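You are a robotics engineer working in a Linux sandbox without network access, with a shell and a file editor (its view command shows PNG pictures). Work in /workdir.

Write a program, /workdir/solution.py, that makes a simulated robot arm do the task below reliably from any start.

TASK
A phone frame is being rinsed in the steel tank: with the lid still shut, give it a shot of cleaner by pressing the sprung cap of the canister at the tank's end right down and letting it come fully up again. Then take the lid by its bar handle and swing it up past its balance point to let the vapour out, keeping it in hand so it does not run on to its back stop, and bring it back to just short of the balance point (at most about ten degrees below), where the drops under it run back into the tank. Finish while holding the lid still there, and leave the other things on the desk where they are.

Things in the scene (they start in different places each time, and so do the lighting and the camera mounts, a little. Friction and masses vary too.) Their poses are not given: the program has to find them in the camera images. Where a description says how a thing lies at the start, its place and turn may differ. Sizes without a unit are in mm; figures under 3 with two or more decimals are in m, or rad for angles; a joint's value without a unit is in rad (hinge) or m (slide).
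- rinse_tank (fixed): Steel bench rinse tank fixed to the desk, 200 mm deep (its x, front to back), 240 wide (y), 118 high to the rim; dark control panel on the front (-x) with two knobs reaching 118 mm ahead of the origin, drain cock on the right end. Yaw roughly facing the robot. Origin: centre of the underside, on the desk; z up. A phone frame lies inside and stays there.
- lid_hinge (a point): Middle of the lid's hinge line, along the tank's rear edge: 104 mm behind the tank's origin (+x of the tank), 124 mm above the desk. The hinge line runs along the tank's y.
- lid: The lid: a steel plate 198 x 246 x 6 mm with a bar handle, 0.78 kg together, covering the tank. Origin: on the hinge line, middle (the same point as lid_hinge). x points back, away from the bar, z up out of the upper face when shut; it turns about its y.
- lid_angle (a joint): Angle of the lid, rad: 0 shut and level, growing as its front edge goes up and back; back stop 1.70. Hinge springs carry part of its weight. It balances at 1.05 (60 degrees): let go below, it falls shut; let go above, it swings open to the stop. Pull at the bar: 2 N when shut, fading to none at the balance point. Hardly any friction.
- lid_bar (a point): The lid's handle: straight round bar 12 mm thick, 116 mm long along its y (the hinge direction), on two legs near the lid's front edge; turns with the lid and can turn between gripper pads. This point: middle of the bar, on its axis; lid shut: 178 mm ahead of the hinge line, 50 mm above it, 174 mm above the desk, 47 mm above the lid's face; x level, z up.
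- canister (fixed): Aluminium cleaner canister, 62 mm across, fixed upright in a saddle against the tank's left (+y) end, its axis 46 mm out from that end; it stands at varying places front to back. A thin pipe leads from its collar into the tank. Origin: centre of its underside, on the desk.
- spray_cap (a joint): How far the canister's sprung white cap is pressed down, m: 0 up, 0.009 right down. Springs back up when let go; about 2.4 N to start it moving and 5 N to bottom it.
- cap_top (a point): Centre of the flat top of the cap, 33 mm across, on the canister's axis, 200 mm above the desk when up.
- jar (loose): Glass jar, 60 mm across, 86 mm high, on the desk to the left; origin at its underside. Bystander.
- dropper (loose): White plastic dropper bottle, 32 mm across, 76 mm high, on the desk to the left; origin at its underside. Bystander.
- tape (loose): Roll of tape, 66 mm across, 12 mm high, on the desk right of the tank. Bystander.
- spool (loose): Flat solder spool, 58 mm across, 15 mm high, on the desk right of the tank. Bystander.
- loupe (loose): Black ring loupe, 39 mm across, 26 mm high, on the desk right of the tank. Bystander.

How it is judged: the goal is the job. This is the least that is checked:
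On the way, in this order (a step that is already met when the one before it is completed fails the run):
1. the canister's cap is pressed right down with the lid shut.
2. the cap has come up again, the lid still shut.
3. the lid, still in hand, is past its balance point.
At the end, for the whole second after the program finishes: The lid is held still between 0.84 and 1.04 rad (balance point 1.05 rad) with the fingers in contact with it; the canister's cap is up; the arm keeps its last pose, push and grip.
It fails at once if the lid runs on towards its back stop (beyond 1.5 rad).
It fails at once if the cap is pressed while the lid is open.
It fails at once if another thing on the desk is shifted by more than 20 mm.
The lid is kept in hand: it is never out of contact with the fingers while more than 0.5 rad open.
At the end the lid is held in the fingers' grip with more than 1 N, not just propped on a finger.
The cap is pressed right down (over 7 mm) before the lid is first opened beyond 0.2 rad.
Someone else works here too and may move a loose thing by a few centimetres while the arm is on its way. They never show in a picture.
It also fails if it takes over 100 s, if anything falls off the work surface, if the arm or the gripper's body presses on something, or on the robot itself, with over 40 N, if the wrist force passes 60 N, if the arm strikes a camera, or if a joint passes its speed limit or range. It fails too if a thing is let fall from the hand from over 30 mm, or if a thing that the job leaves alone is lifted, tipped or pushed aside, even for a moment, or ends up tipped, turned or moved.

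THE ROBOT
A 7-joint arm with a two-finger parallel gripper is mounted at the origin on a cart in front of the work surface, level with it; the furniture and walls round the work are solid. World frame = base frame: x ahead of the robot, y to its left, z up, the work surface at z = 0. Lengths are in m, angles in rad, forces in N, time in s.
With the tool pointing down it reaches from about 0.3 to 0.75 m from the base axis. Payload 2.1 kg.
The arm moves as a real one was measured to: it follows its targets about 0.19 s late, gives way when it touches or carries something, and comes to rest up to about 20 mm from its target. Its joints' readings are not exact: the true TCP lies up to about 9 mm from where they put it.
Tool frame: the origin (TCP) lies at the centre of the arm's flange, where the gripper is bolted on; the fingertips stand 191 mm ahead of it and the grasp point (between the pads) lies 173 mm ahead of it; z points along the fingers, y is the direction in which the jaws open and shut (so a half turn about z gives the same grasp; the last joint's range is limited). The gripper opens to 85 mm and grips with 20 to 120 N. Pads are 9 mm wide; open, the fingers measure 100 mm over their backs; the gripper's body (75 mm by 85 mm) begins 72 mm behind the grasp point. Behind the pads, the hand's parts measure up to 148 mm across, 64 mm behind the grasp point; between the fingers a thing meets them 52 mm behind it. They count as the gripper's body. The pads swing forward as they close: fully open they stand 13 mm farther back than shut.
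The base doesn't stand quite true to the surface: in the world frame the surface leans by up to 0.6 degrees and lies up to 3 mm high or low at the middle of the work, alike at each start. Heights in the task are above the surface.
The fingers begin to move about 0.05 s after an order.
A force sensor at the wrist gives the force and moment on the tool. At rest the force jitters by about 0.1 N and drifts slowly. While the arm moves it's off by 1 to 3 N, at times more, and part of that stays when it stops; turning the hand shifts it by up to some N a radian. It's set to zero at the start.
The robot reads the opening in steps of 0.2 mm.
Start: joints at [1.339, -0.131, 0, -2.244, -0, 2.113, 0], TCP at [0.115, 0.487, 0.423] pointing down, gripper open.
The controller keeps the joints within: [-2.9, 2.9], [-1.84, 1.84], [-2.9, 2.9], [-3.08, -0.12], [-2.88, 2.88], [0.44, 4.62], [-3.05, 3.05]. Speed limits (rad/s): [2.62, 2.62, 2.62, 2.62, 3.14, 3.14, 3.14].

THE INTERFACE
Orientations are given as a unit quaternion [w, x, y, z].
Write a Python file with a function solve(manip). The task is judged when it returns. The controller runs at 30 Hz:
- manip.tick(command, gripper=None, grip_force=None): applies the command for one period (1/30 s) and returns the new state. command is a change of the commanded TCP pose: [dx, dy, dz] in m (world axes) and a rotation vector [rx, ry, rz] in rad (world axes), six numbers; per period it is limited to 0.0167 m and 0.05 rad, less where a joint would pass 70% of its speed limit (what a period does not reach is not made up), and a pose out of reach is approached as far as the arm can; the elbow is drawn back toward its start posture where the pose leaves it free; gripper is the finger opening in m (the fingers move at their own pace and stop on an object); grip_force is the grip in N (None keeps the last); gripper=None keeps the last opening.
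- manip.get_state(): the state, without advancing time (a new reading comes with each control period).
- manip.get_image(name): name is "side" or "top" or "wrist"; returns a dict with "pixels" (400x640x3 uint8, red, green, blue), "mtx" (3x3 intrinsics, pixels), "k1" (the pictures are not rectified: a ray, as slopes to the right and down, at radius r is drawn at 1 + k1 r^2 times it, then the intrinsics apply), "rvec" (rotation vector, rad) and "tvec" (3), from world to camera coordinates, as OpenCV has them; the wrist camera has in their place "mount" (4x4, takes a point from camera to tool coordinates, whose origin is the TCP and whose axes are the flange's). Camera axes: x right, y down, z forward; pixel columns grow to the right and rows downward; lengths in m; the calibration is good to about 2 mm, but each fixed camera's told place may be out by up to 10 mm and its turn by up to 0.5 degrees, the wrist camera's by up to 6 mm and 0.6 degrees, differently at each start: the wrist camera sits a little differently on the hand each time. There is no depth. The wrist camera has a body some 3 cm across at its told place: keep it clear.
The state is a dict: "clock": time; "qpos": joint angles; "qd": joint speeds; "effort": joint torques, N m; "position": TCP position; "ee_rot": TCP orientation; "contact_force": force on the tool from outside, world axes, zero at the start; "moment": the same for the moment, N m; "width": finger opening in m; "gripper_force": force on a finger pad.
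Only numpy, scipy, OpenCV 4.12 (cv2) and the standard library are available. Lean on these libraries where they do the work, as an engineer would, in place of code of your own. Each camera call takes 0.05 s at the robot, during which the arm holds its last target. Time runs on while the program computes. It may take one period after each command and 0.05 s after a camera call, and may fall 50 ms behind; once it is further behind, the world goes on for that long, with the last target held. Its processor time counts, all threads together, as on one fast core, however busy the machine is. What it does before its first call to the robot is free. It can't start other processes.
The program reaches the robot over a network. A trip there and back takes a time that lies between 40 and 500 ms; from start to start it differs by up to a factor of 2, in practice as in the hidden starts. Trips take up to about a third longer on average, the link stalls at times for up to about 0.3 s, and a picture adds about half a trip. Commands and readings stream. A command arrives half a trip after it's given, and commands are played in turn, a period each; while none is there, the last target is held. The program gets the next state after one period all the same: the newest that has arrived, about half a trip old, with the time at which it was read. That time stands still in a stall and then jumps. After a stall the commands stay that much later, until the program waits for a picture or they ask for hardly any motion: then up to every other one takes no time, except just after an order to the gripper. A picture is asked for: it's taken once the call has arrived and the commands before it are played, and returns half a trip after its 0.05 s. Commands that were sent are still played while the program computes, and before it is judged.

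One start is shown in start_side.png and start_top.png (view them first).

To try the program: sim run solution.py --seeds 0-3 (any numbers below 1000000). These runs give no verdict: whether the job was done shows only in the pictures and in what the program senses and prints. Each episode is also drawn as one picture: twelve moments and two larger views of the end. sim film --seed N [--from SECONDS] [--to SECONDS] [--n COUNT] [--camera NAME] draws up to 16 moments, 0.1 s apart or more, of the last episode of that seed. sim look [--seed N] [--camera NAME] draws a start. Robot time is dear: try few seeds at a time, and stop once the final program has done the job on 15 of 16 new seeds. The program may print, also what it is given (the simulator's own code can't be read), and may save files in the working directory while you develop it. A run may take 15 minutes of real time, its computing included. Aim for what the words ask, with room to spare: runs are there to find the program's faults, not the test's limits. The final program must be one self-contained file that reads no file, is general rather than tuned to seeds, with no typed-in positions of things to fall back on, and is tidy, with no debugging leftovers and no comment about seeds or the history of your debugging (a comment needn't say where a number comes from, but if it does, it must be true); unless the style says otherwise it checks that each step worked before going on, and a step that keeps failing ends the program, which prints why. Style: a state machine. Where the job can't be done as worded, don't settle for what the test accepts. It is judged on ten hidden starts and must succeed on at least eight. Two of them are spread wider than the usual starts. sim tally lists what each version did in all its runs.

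View /workdir/start_side.png

View /workdir/start_top.png

```bash
cd /workdir; ls -la; sim --help; sim run --help; sim look --help; sim film --help; python3 -c "import cv2,scipy,numpy;print(cv2.__version__,scipy.__version__,numpy.__version__)"; nproc
```

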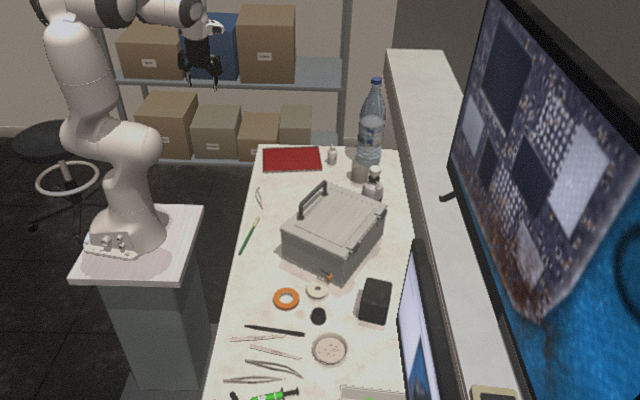

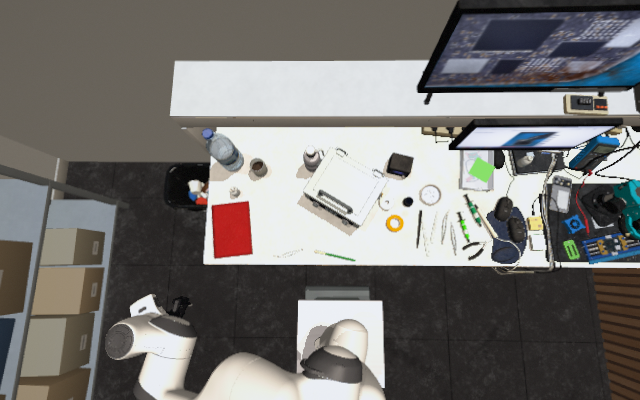

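```text
total 792
drwxr-xr-x  3 agent agent   4096 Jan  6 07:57 .
drwxr-xr-x 23 root  root    4096 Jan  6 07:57 ..
drwxr-xr-x  2 agent agent   4096 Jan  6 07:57 pics
-rw-r--r--  1 agent agent 454698 Jan  1  1970 start_side.png
-rw-r--r--  1 agent agent 336455 Jan  1  1970 start_top.png
usage: sim [-h] {run,look,film,tally} ...

positional arguments:
  {run,look,film,tally}

options:
  -h, --help            show this help message and exit
usage: sim run [-h] [--seeds SEEDS] [--film] program

positional arguments:
  program

options:
  -h, --help     show this help message and exit
  --seeds SEEDS
  --film
usage: sim look [-h] [--seed SEED] [--camera CAMERA]

options:
  -h, --help       show this help message and exit
  --seed SEED
  --camera CAMERA
usage: sim film [-h] [--seed SEED] [--from START] [--to STOP] [--n N]
                [--camera CAMERA]

options:
  -h, --help       show this help message and exit
  --seed SEED
  --from START
  --to STOP
  --n N
  --camera CAMERA
4.12.0 1.16.1 2.3.5
4
```

```bash
cd /workdir; for s in 0 1 2 3 4 5; do sim look --seed $s; done; sim look --seed 0 --camera wrist; ls pics; sim tally
```

```text
picture: /workdir/pics/look_1.png
picture: /workdir/pics/look_2.png
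picture: /workdir/pics/look_3.png
picture: /workdir/pics/look_4.png
picture: /workdir/pics/look_5.png
picture: /workdir/pics/look_6.png
picture: /workdir/pics/look_7.png
look_1.png
look_2.png
look_3.png
look_4.png
look_5.png
look_6.png
look_7.png
no runs yet
```

```bash
cd /workdir; python3 -c "
import cv2,numpy as np
for i in range(1,8): print(cv2.imread(f'pics/look_{i}.png').shape)
"
```

View /workdir/pics/look_1.png

View /workdir/pics/look_7.png

```text
(400, 640, 3)
(400, 640, 3)
(400, 640, 3)
(400, 640, 3)
(400, 640, 3)
(400, 640, 3)
(400, 640, 3)
```

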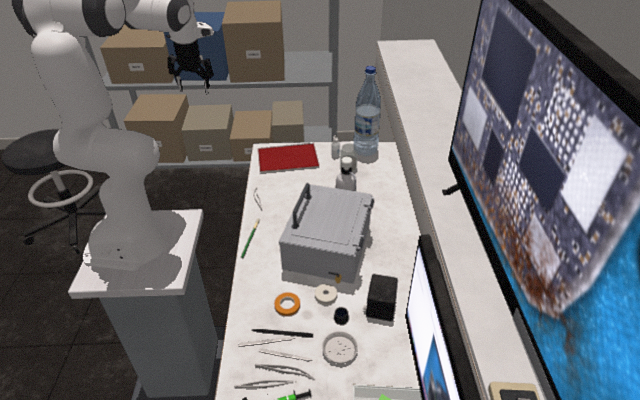

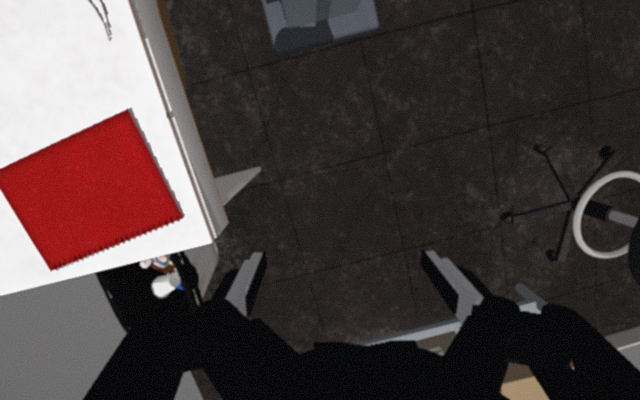

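```bash
cd /workdir; mkdir -p data; cat > probe0.py <<'E'
import numpy as np, pickle, time, os
def solve(m):
    s=m.get_state(); print(s)
    d={}
    for n in ('side','top','wrist'):
        d[n]=m.get_image(n); print(n,{k:v for k,v in d[n].items() if k!='pixels'}, m.get_state()['clock'])
    d['s']=s
    pickle.dump(d,open(f'data/p0_{int(time.time()*1000)}.pkl','wb'))
    for i in range(10):
        print(m.tick([0]*6)['clock'])
E
sim run probe0.py --seeds 0; ls data
for s in 6 7 8 9 10 11 12 13 14 15 16 17; do sim look --seed $s --camera top; done
python3 -c "
import cv2,numpy as np
ims=[cv2.resize(cv2.imread(f'pics/look_{i}.png')[100:280,200:460],None,fx=2,fy=2,interpolation=cv2.INTER_CUBIC) for i in range(8,20)]
cv2.imwrite('m.png',np.vstack([np.hstack(ims[i:i+3]) for i in range(0,12,3)]))
"
```

View /workdir/m.png

```text
seed 0: ran (3.27 s)
  peaks (forces smoothed over 0.04 s; joint_speed as a share of its limit): {'wrist_N': 0.04, 'joint_speed': 0.0}
  printed:
    {'clock': 0.0, 'qpos': array([ 1.33897216e+00, -1.28397361e-01,  5.64173613e-05, -2.24485645e+00,
           -1.34036641e-07,  2.11258939e+00,  5.76888002e-05]), 'qd': array([-8.91655168e-04, -3.96529717e-04, -7.34415378e-04, -1.44221429e-04,
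            2.95868521e-04,  1.67360292e-03,  2.16410481e-06]), 'effort': array([ 1.17453379e-01, -2.70705118e+01,  1.88258341e-02,  2.34607649e+01,
            6.83158333e-01,  2.48892828e+00, -1.52364991e-02]), 'position': array([0.11484811, 0.48662811, 0.42082628]), 'ee_rot': array([ 0.0012037 ,  0.78413975,  0.62058126, -0.00151485]), 'contact_force': array([0., 0., 0.]), 'moment': array([-0.00192328, -0.00124405, -0.00289292]), 'gripper_force': 0.0, 'width': 0.085466}
    side {'mtx': array([[468.84399568,   0.        , 317.01690532],
           [  0.        , 468.84399568, 198.86275421],
           [  0.        ,   0.        ,   1.        ]]), 'k1': 0.04017100430391064, 'rvec': array([ 2.26268433, -0.03347059, -0.00567458]), 'tvec': array([-0.50630136,  0.13897397,  1.36799502])} 0.3417
    top {'mtx': array([[361.97220847,   0.        , 324.56182508],
           [  0.        , 361.97220847, 192.95913118],
           [  0.        ,   0.        ,   1.        ]]), 'k1': 0.025976089517134895, 'rvec': array([ 2.11428113, -2.11533557,  0.21058535]), 'tvec': array([0.05453621, 0.55042887, 1.34468918])} 0.8083
    wrist {'mtx': array([[310.45128795,   0.        , 320.28287951],
           [  0.        , 310.45128795, 197.61859385],
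           [  0.        ,   0.        ,   1.        ]]), 'k1': -0.045193274774738584, 'mount': array([[-7.75060634e-04,  9.66054015e-01,  2.58339002e-01,
            -7.28353228e-02],
           [-9.99999699e-01, -7.40018405e-04, -2.32882565e-04,
             9.98459050e-03],
           [-3.38015205e-05, -2.58339105e-01,  9.66054297e-01,
             1.97145542e-02],
           [ 0.00000000e+00,  0.00000000e+00,  0.00000000e+00,
             1.00000000e+00]])} 1.325
    1.3417
    1.3667
    1.4
    1.4333
    1.4667
    1.5167
    1.5583
    1.5917
    1.625
    1.6583
seed 0 drawn, picture: /workdir/pics/film_1_0.png
1 run
p0_1799222409981.pkl
picture: /workdir/pics/look_8.png
picture: /workdir/pics/look_9.png
picture: /workdir/pics/look_10.png
picture: /workdir/pics/look_11.png
picture: /workdir/pics/look_12.png
picture: /workdir/pics/look_13.png
picture: /workdir/pics/look_14.png
picture: /workdir/pics/look_15.png
picture: /workdir/pics/look_16.png
picture: /workdir/pics/look_17.png
picture: /workdir/pics/look_18.png
picture: /workdir/pics/look_19.png
```

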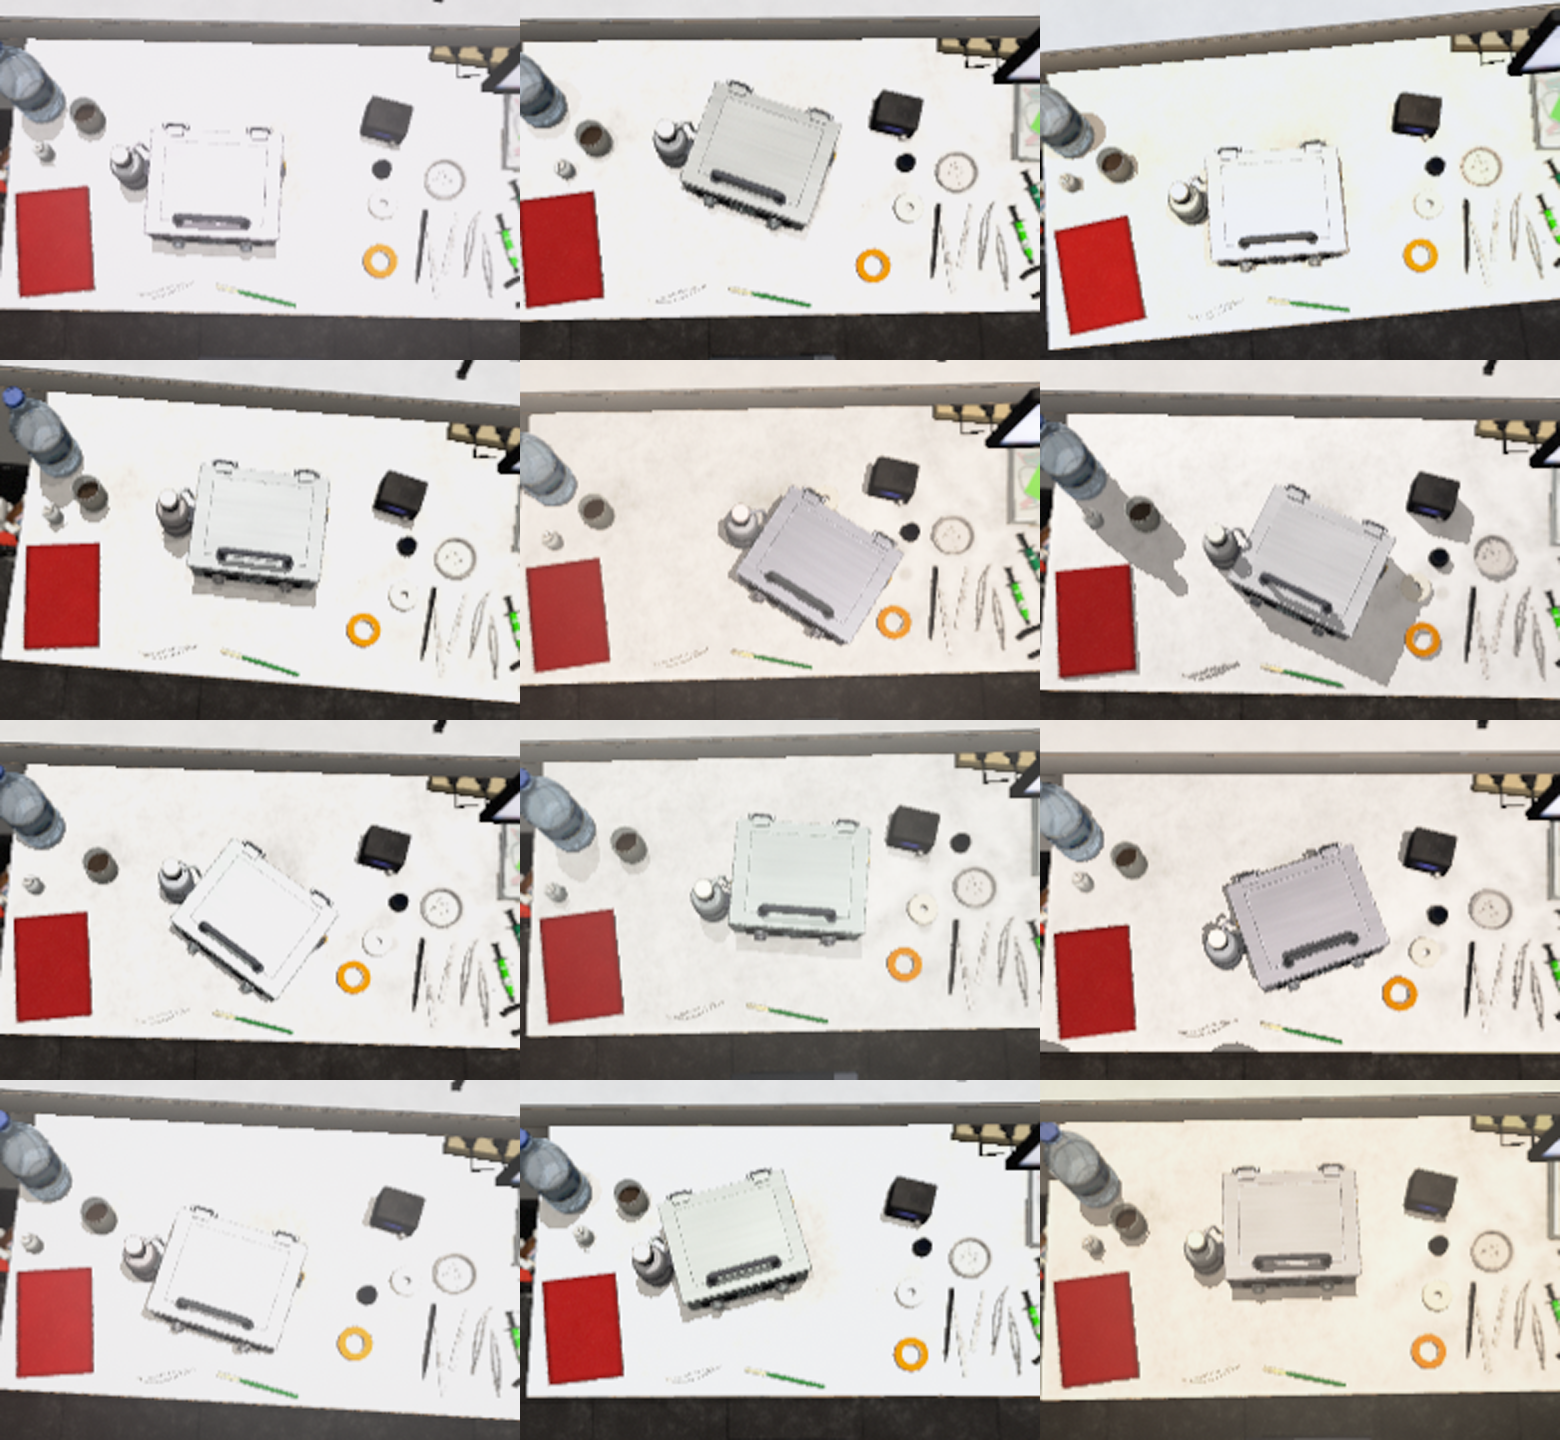

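```bash
cd /workdir; cat > probe1.py <<'E'
import numpy as np, pickle, time
from scipy.spatial.transform import Rotation as R
def rot(s): return R.from_quat(s['ee_rot'],scalar_first=True)
def down(yaw): return R.from_euler('z',yaw)*R.from_euler('x',np.pi)
def solve(m):
    s=m.get_state(); log=[]; D={'v':[]}
    c=[s['position'].copy(),rot(s)]
    def tick(p,r,g=None):
        s=m.tick(np.r_[p-c[0],(r*c[1].inv()).as_rotvec()],g); c[0]=p;c[1]=r
        log.append((p,r.as_rotvec(),s)); return s
    def move(p,r,T,g=None,w=1.2):
        p=np.array(p);p0,r0=c; dr=(r*r0.inv()).as_rotvec(); n=int(T*30)
        for i in range(1,n+1):
            u=i/n;u=u*u*(3-2*u); tick(p0+(p-p0)*u,R.from_rotvec(dr*u)*r0,g)
        for i in range(int(w*30)): s=tick(p,r)
        if w: print(s['clock'],(s['position']-p).round(4),(rot(s)*r.inv()).as_rotvec().round(3),s['contact_force'].round(1),s['qpos'].round(2))
    def shot():
        im=m.get_image('wrist'); s=tick(*c); D['v'].append((im,s))
    for n in('top','side'): D[n]=m.get_image(n)
    shot()
    move([.3,.3,.55],down(1.57),1.5,w=0)
    move([.47,0,.55],down(1.57),2); shot()
    move([.47,.15,.5],down(1.57),1.5); shot()
    move([.5,.17,.45],down(1.57),1.2,g=0); shot()
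    move([.5,.17,.45],down(0),2); shot()
    move([.43,.0,.45],down(1.57),2,g=.085); shot()
    for k in range(3):
        for sg in(1,-1):
            d=np.zeros(3);d[k]=sg*.02; move(c[0]+d,c[1],2,w=.8)
    D['log']=log
    pickle.dump(D,open(f'data/p1_{int(time.time()*1000)}.pkl','wb'))
E
sim run probe1.py --seeds 0-1; python3 -c "
import cv2,numpy as np,pickle,glob
for j,f in enumerate(sorted(glob.glob('data/p1*'))):
  D=pickle.load(open(f,'rb'));ims=[v[0]['pixels'][...,::-1] for v in D['v']]
  cv2.imwrite(f'm{j}.png',np.vstack([np.hstack(ims[i:i+2]) for i in range(0,6,2)]))
"
```

View /workdir/m0.png

View /workdir/m1.png

```text
seed 0: ran (38.76 s)
  peaks (forces smoothed over 0.04 s; joint_speed as a share of its limit): {'wrist_N': 1.22, 'joint_speed': 0.43}
  printed:
    6.0583 [-0.0062  0.0007 -0.0041] [ 0.001  0.014 -0.014] [-1.4  0.2  0.1] [ 0.43 -0.33 -0.37 -2.1  -0.12  1.77 -1.45]
    9.3083 [-0.0006 -0.0034 -0.0016] [-0.006  0.016  0.022] [-1.8 -0.2  0.2] [ 0.35 -0.21 -0.04 -2.12 -0.01  1.9  -1.28]
    12.2667 [-0.0039 -0.0048 -0.0041] [-0.007  0.014  0.022] [-1.8 -0.1  0.2] [ 0.35 -0.08 -0.02 -2.12 -0.    2.03 -1.27]
    15.9833 [-0.0043 -0.0019 -0.0036] [-0.007  0.008  0.023] [ 5.4 -6.1 -0.2] [ 0.32 -0.08  0.   -2.12 -0.    2.03  0.31]
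    19.75 [ 0.0053  0.0018 -0.0033] [ 0.006  0.015 -0.017] [-1.6  0.3  0.2] [ 0.22 -0.35 -0.2  -2.4  -0.07  2.03 -1.49]
    23.1333 [-0.007   0.0011 -0.0035] [-0.002  0.014 -0.014] [-1.5  0.1  0.2] [ 0.1  -0.32 -0.09 -2.37 -0.03  2.04 -1.53]
    25.9417 [ 0.0064  0.0012 -0.0041] [-0.003  0.015 -0.014] [-1.4  0.1  0.2] [ 0.06 -0.34 -0.05 -2.39 -0.02  2.04 -1.54]
    28.7333 [ 0.0059 -0.0026 -0.004 ] [0.    0.015 0.01 ] [-1.5  0.2  0.1] [ 0.05 -0.34 -0.01 -2.39 -0.    2.04 -1.54]
    31.5083 [ 0.0062  0.0045 -0.0041] [ 0.005  0.015 -0.016] [-1.4  0.5  0.3] [ 0.04 -0.34 -0.03 -2.39 -0.    2.04 -1.54]
    34.325 [ 0.0021  0.0029 -0.0094] [ 0.006 -0.003 -0.016] [-1.5  0.2 -0. ] [ 0.03 -0.37 -0.03 -2.39 -0.    2.02 -1.54]
    37.1333 [-0.0012  0.0025  0.0008] [ 0.006  0.018 -0.016] [-1.4  0.2  0.3] [ 0.03 -0.37 -0.03 -2.41 -0.    2.02 -1.54]
seed 1: ran (41.92 s)
  peaks (forces smoothed over 0.04 s; joint_speed as a share of its limit): {'wrist_N': 1.21, 'joint_speed': 0.43}
  printed:
    6.9583 [-0.0062  0.001  -0.0043] [ 0.001  0.014 -0.014] [ 0.7  1.  -0.1] [ 0.48 -0.33 -0.41 -2.1  -0.13  1.77 -1.44]
    10.6167 [-0.0006 -0.0034 -0.0016] [-0.007  0.016  0.022] [ 1.3  0.9 -0.1] [ 0.35 -0.21 -0.04 -2.12 -0.01  1.9  -1.28]
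    13.9667 [-0.004  -0.0048 -0.0039] [-0.007  0.014  0.022] [ 0.8  0.8 -0.2] [ 0.35 -0.08 -0.02 -2.12 -0.    2.02 -1.27]
    18.1 [-0.0043 -0.002  -0.0034] [-0.007  0.008  0.024] [-5.3  0.3  0.1] [ 0.32 -0.08  0.   -2.12 -0.    2.03  0.31]
    22.2167 [ 0.0056  0.0019 -0.0036] [ 0.013  0.016 -0.02 ] [ 1.   0.8 -0.1] [ 0.24 -0.35 -0.22 -2.39 -0.07  2.03 -1.49]
    26.0667 [-0.007   0.0011 -0.0034] [-0.002  0.014 -0.014] [ 1.   0.6 -0.1] [ 0.1  -0.33 -0.09 -2.37 -0.04  2.04 -1.52]
    28.8917 [ 0.0066  0.0011 -0.0041] [-0.003  0.015 -0.014] [ 1.   0.7 -0.1] [ 0.06 -0.34 -0.05 -2.39 -0.02  2.04 -1.54]
    31.6417 [ 0.0059 -0.0026 -0.0039] [-0.     0.014  0.01 ] [ 0.9  0.6 -0. ] [ 0.05 -0.34 -0.01 -2.39 -0.    2.04 -1.54]
    34.4917 [ 0.0062  0.0045 -0.0041] [ 0.005  0.015 -0.016] [ 0.6  0.7 -0. ] [ 0.04 -0.34 -0.03 -2.39 -0.    2.04 -1.54]
    37.2167 [ 0.0021  0.003  -0.0095] [ 0.006 -0.003 -0.016] [ 0.9  0.4 -0.3] [ 0.03 -0.37 -0.03 -2.39 -0.    2.02 -1.54]
    40.075 [-0.0012  0.0025  0.0008] [ 0.006  0.018 -0.016] [0.8 0.6 0. ] [ 0.03 -0.37 -0.03 -2.41 -0.    2.02 -1.54]
seed 0 drawn, picture: /workdir/pics/film_3_0.png
seed 1 drawn, picture: /workdir/pics/film_3_1.png
2 run
```

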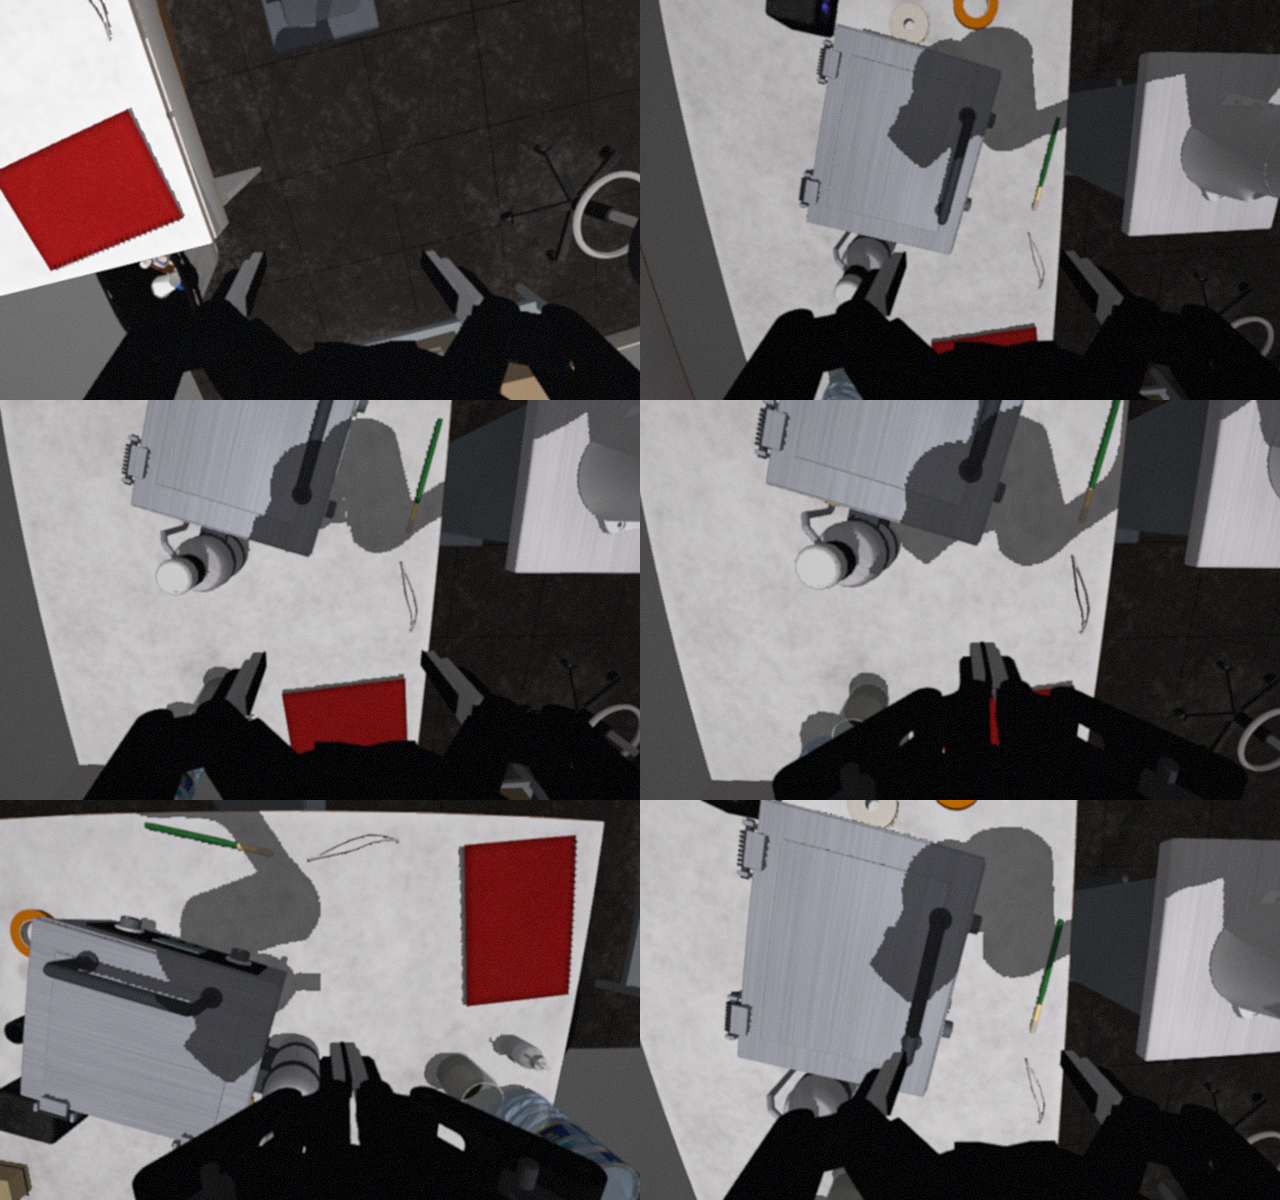

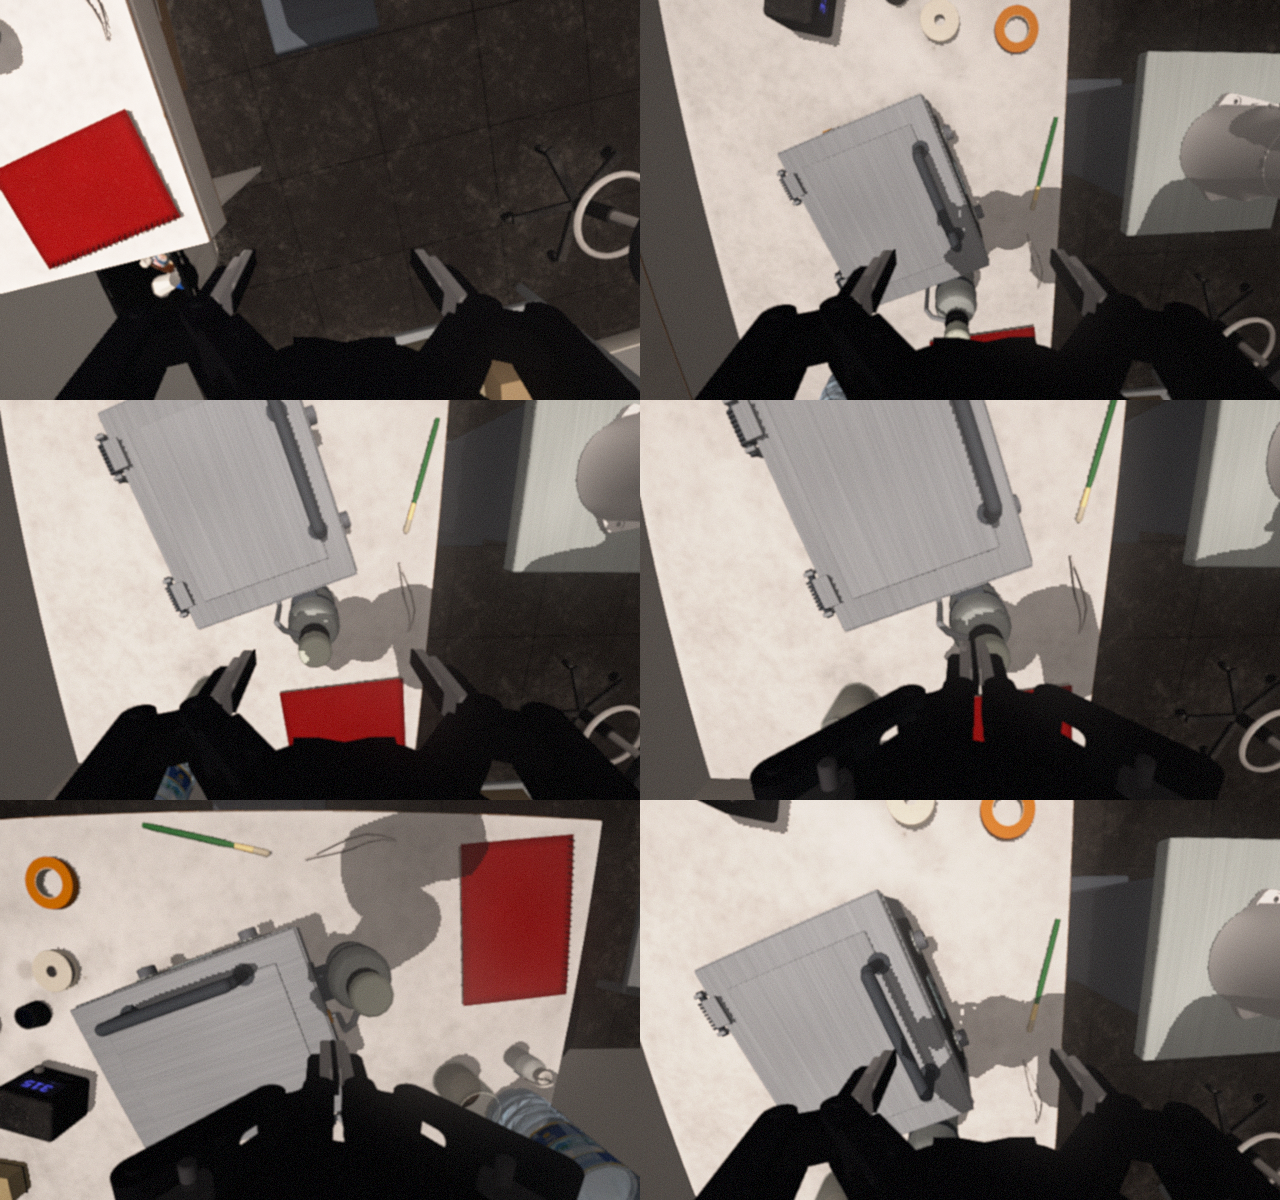

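```bash
cd /workdir; python3 -c "
import cv2,numpy as np,pickle,glob
D=[pickle.load(open(f,'rb')) for f in sorted(glob.glob('data/p1*'))]
def c(im,x,y,h=70): return cv2.resize(im['pixels'][y-h:y+h,x-h:x+h,::-1],(520,520),interpolation=cv2.INTER_CUBIC)
a=[c(D[0]['v'][3][0],200,150),c(D[1]['v'][4][0],350,185),c(D[1]['v'][2][0],310,220),c(D[0]['side'],340,200),c(D[1]['side'],340,200),c(D[0]['v'][4][0],135,180,100)]
cv2.imwrite('m.png',np.vstack([np.hstack(a[:3]),np.hstack(a[3:])]))
for d in D:
  for n in('top','side'):
    R=cv2.Rodrigues(d[n]['rvec'])[0];print(n,-R.T@d[n]['tvec'])
  print(d['v'][0][0]['mount'],d['v'][0][0]['mtx'],d['v'][0][0]['k1'])
L=D[0]['log']
for p,r,s in L[-510:-330:4]: print(round(s['clock'],2),p.round(4),s['position'].round(4),s['contact_force'].round(1))
"
```

View /workdir/m.png

```text
top [0.27129116 0.05121783 1.42755489]
side [ 0.49979145 -0.97580424  0.97215215]
[[-7.75060634e-04  9.66054015e-01  2.58339002e-01 -7.28353228e-02]
 [-9.99999699e-01 -7.40018405e-04 -2.32882565e-04  9.98459050e-03]
 [-3.38015205e-05 -2.58339105e-01  9.66054297e-01  1.97145542e-02]
 [ 0.00000000e+00  0.00000000e+00  0.00000000e+00  1.00000000e+00]] [[310.45128795   0.         320.28287951]
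 [  0.         310.45128795 197.61859385]
 [  0.           0.           1.        ]] -0.045193274774738584
top [0.26616367 0.04207077 1.41982612]
side [ 0.51735148 -0.97133209  0.99595455]
[[-7.75060634e-04  9.66054015e-01  2.58339002e-01 -7.28351084e-02]
 [-9.99999699e-01 -7.40018405e-04 -2.32882565e-04  9.98305738e-03]
 [-3.38015205e-05 -2.58339105e-01  9.66054297e-01  1.97198812e-02]
 [ 0.00000000e+00  0.00000000e+00  0.00000000e+00  1.00000000e+00]] [[310.45128795   0.         320.28287951]
 [  0.         310.45128795 197.61859385]
 [  0.           0.           1.        ]] -0.045193274774738584
19.6 [0.43 0.   0.45] [0.4354 0.0019 0.4465] [-1.1  0.6  0.1]
19.75 [0.43 0.   0.45] [0.4353 0.0018 0.4467] [-1.6  0.3  0.2]
20.43 [0.4301 0.     0.45  ] [0.4347 0.0012 0.4469] [-1.3  0.2  0.1]
20.52 [0.4308 0.     0.45  ] [0.4347 0.0012 0.4469] [-1.3  0.3  0.2]
20.71 [0.4318 0.     0.45  ] [0.4347 0.0012 0.4469] [-1.3  0.5 -0. ]
20.81 [0.4331 0.     0.45  ] [0.4347 0.0011 0.447 ] [-1.6  0.3  0. ]
20.96 [0.4347 0.     0.45  ] [0.4346 0.0012 0.4471] [-1.3  0.3  0.2]
21.11 [0.4366 0.     0.45  ] [0.4346 0.0012 0.4473] [-1.3  0.2  0.3]
21.24 [0.4385 0.     0.45  ] [0.4345 0.0012 0.4474] [-1.4  0.2  0.2]
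21.38 [0.4405 0.     0.45  ] [0.4345 0.0011 0.4475] [-1.5  0.3  0.4]
21.5 [0.4425 0.     0.45  ] [0.4345 0.0011 0.4476] [-1.5  0.4  0. ]
21.63 [0.4444 0.     0.45  ] [0.4344 0.0011 0.4477] [-1.4  0.3 -0. ]
21.77 [0.4461 0.     0.45  ] [0.4344 0.0011 0.4478] [-1.4  0.4 -0. ]
21.91 [0.4476 0.     0.45  ] [0.4346 0.0011 0.4475] [-1.4  0.3  0.5]
22.04 [0.4488 0.     0.45  ] [0.4354 0.0011 0.4469] [-1.7  0.3  0.3]
22.15 [0.4496 0.     0.45  ] [0.4365 0.0011 0.4467] [-1.7  0.4 -0.1]
22.15 [0.45 0.   0.45] [0.4365 0.0011 0.4467] [-1.7  0.4 -0.1]
22.44 [0.45 0.   0.45] [0.4402 0.0011 0.4466] [-1.6  0.5  0.1]
22.55 [0.45 0.   0.45] [0.4412 0.0011 0.4466] [-1.6  0.2 -0.2]
22.69 [0.45 0.   0.45] [0.442  0.0011 0.4465] [-1.6  0.1  0.2]
22.84 [0.45 0.   0.45] [0.4426 0.0011 0.4465] [-1.3  0.4  0. ]
22.98 [0.45 0.   0.45] [0.4429 0.0011 0.4466] [-1.6  0.4  0.2]
23.1 [0.45 0.   0.45] [0.443  0.0011 0.4465] [-1.6  0.3  0.2]
23.24 [0.4499 0.     0.45  ] [0.4431 0.0011 0.4466] [-1.6  0.   0.2]
23.37 [0.4492 0.     0.45  ] [0.4431 0.0011 0.4466] [-1.5  0.2  0.4]
23.49 [0.4482 0.     0.45  ] [0.4431 0.0011 0.4466] [-1.4  0.4  0.2]
23.62 [0.4469 0.     0.45  ] [0.4431 0.0011 0.4466] [-1.5  0.1  0.1]
23.74 [0.4453 0.     0.45  ] [0.4431 0.0011 0.4466] [-1.5  0.2  0.1]
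23.91 [0.4434 0.     0.45  ] [0.4431 0.0011 0.4466] [-1.4  0.1  0.2]
24.02 [0.4415 0.     0.45  ] [0.443  0.0011 0.4466] [-1.6  0.3  0.1]
24.06 [0.4395 0.     0.45  ] [0.443  0.0011 0.4467] [-1.6  0.1  0. ]
24.27 [0.4375 0.     0.45  ] [0.443  0.0011 0.4467] [-1.5  0.1  0.1]
24.43 [0.4356 0.     0.45  ] [0.443  0.0012 0.4467] [-1.4  0.1  0.1]
24.57 [0.4339 0.     0.45  ] [0.443  0.0011 0.4468] [-1.5  0.1  0. ]
24.69 [0.4324 0.     0.45  ] [0.443  0.0012 0.4467] [-1.6  0.2  0.1]
24.84 [0.4312 0.     0.45  ] [0.443  0.0012 0.4467] [-1.4  0.3  0.3]
24.96 [0.4304 0.     0.45  ] [0.4429 0.0012 0.4466] [-1.7  0.3  0.1]
25.08 [0.43 0.   0.45] [0.4425 0.0012 0.446 ] [-1.5  0.3 -0.3]
25.24 [0.43 0.   0.45] [0.4413 0.0012 0.4455] [-1.3 -0.3  0.2]
25.32 [0.43 0.   0.45] [0.4404 0.0012 0.4455] [-1.7  0.3  0.2]
25.48 [0.43 0.   0.45] [0.4388 0.0011 0.4456] [-1.2  0.3 -0. ]
25.62 [0.43 0.   0.45] [0.4374 0.0011 0.4459] [-1.5 -0.   0.3]
25.77 [0.43 0.   0.45] [0.4366 0.0011 0.4459] [-1.3  0.2  0.5]
25.91 [0.43 0.   0.45] [0.4364 0.0011 0.4459] [-1.5  0.2  0.4]
26.02 [4.3e-01 1.0e-04 4.5e-01] [0.4364 0.0012 0.4459] [-1.5  0.3  0.4]
```

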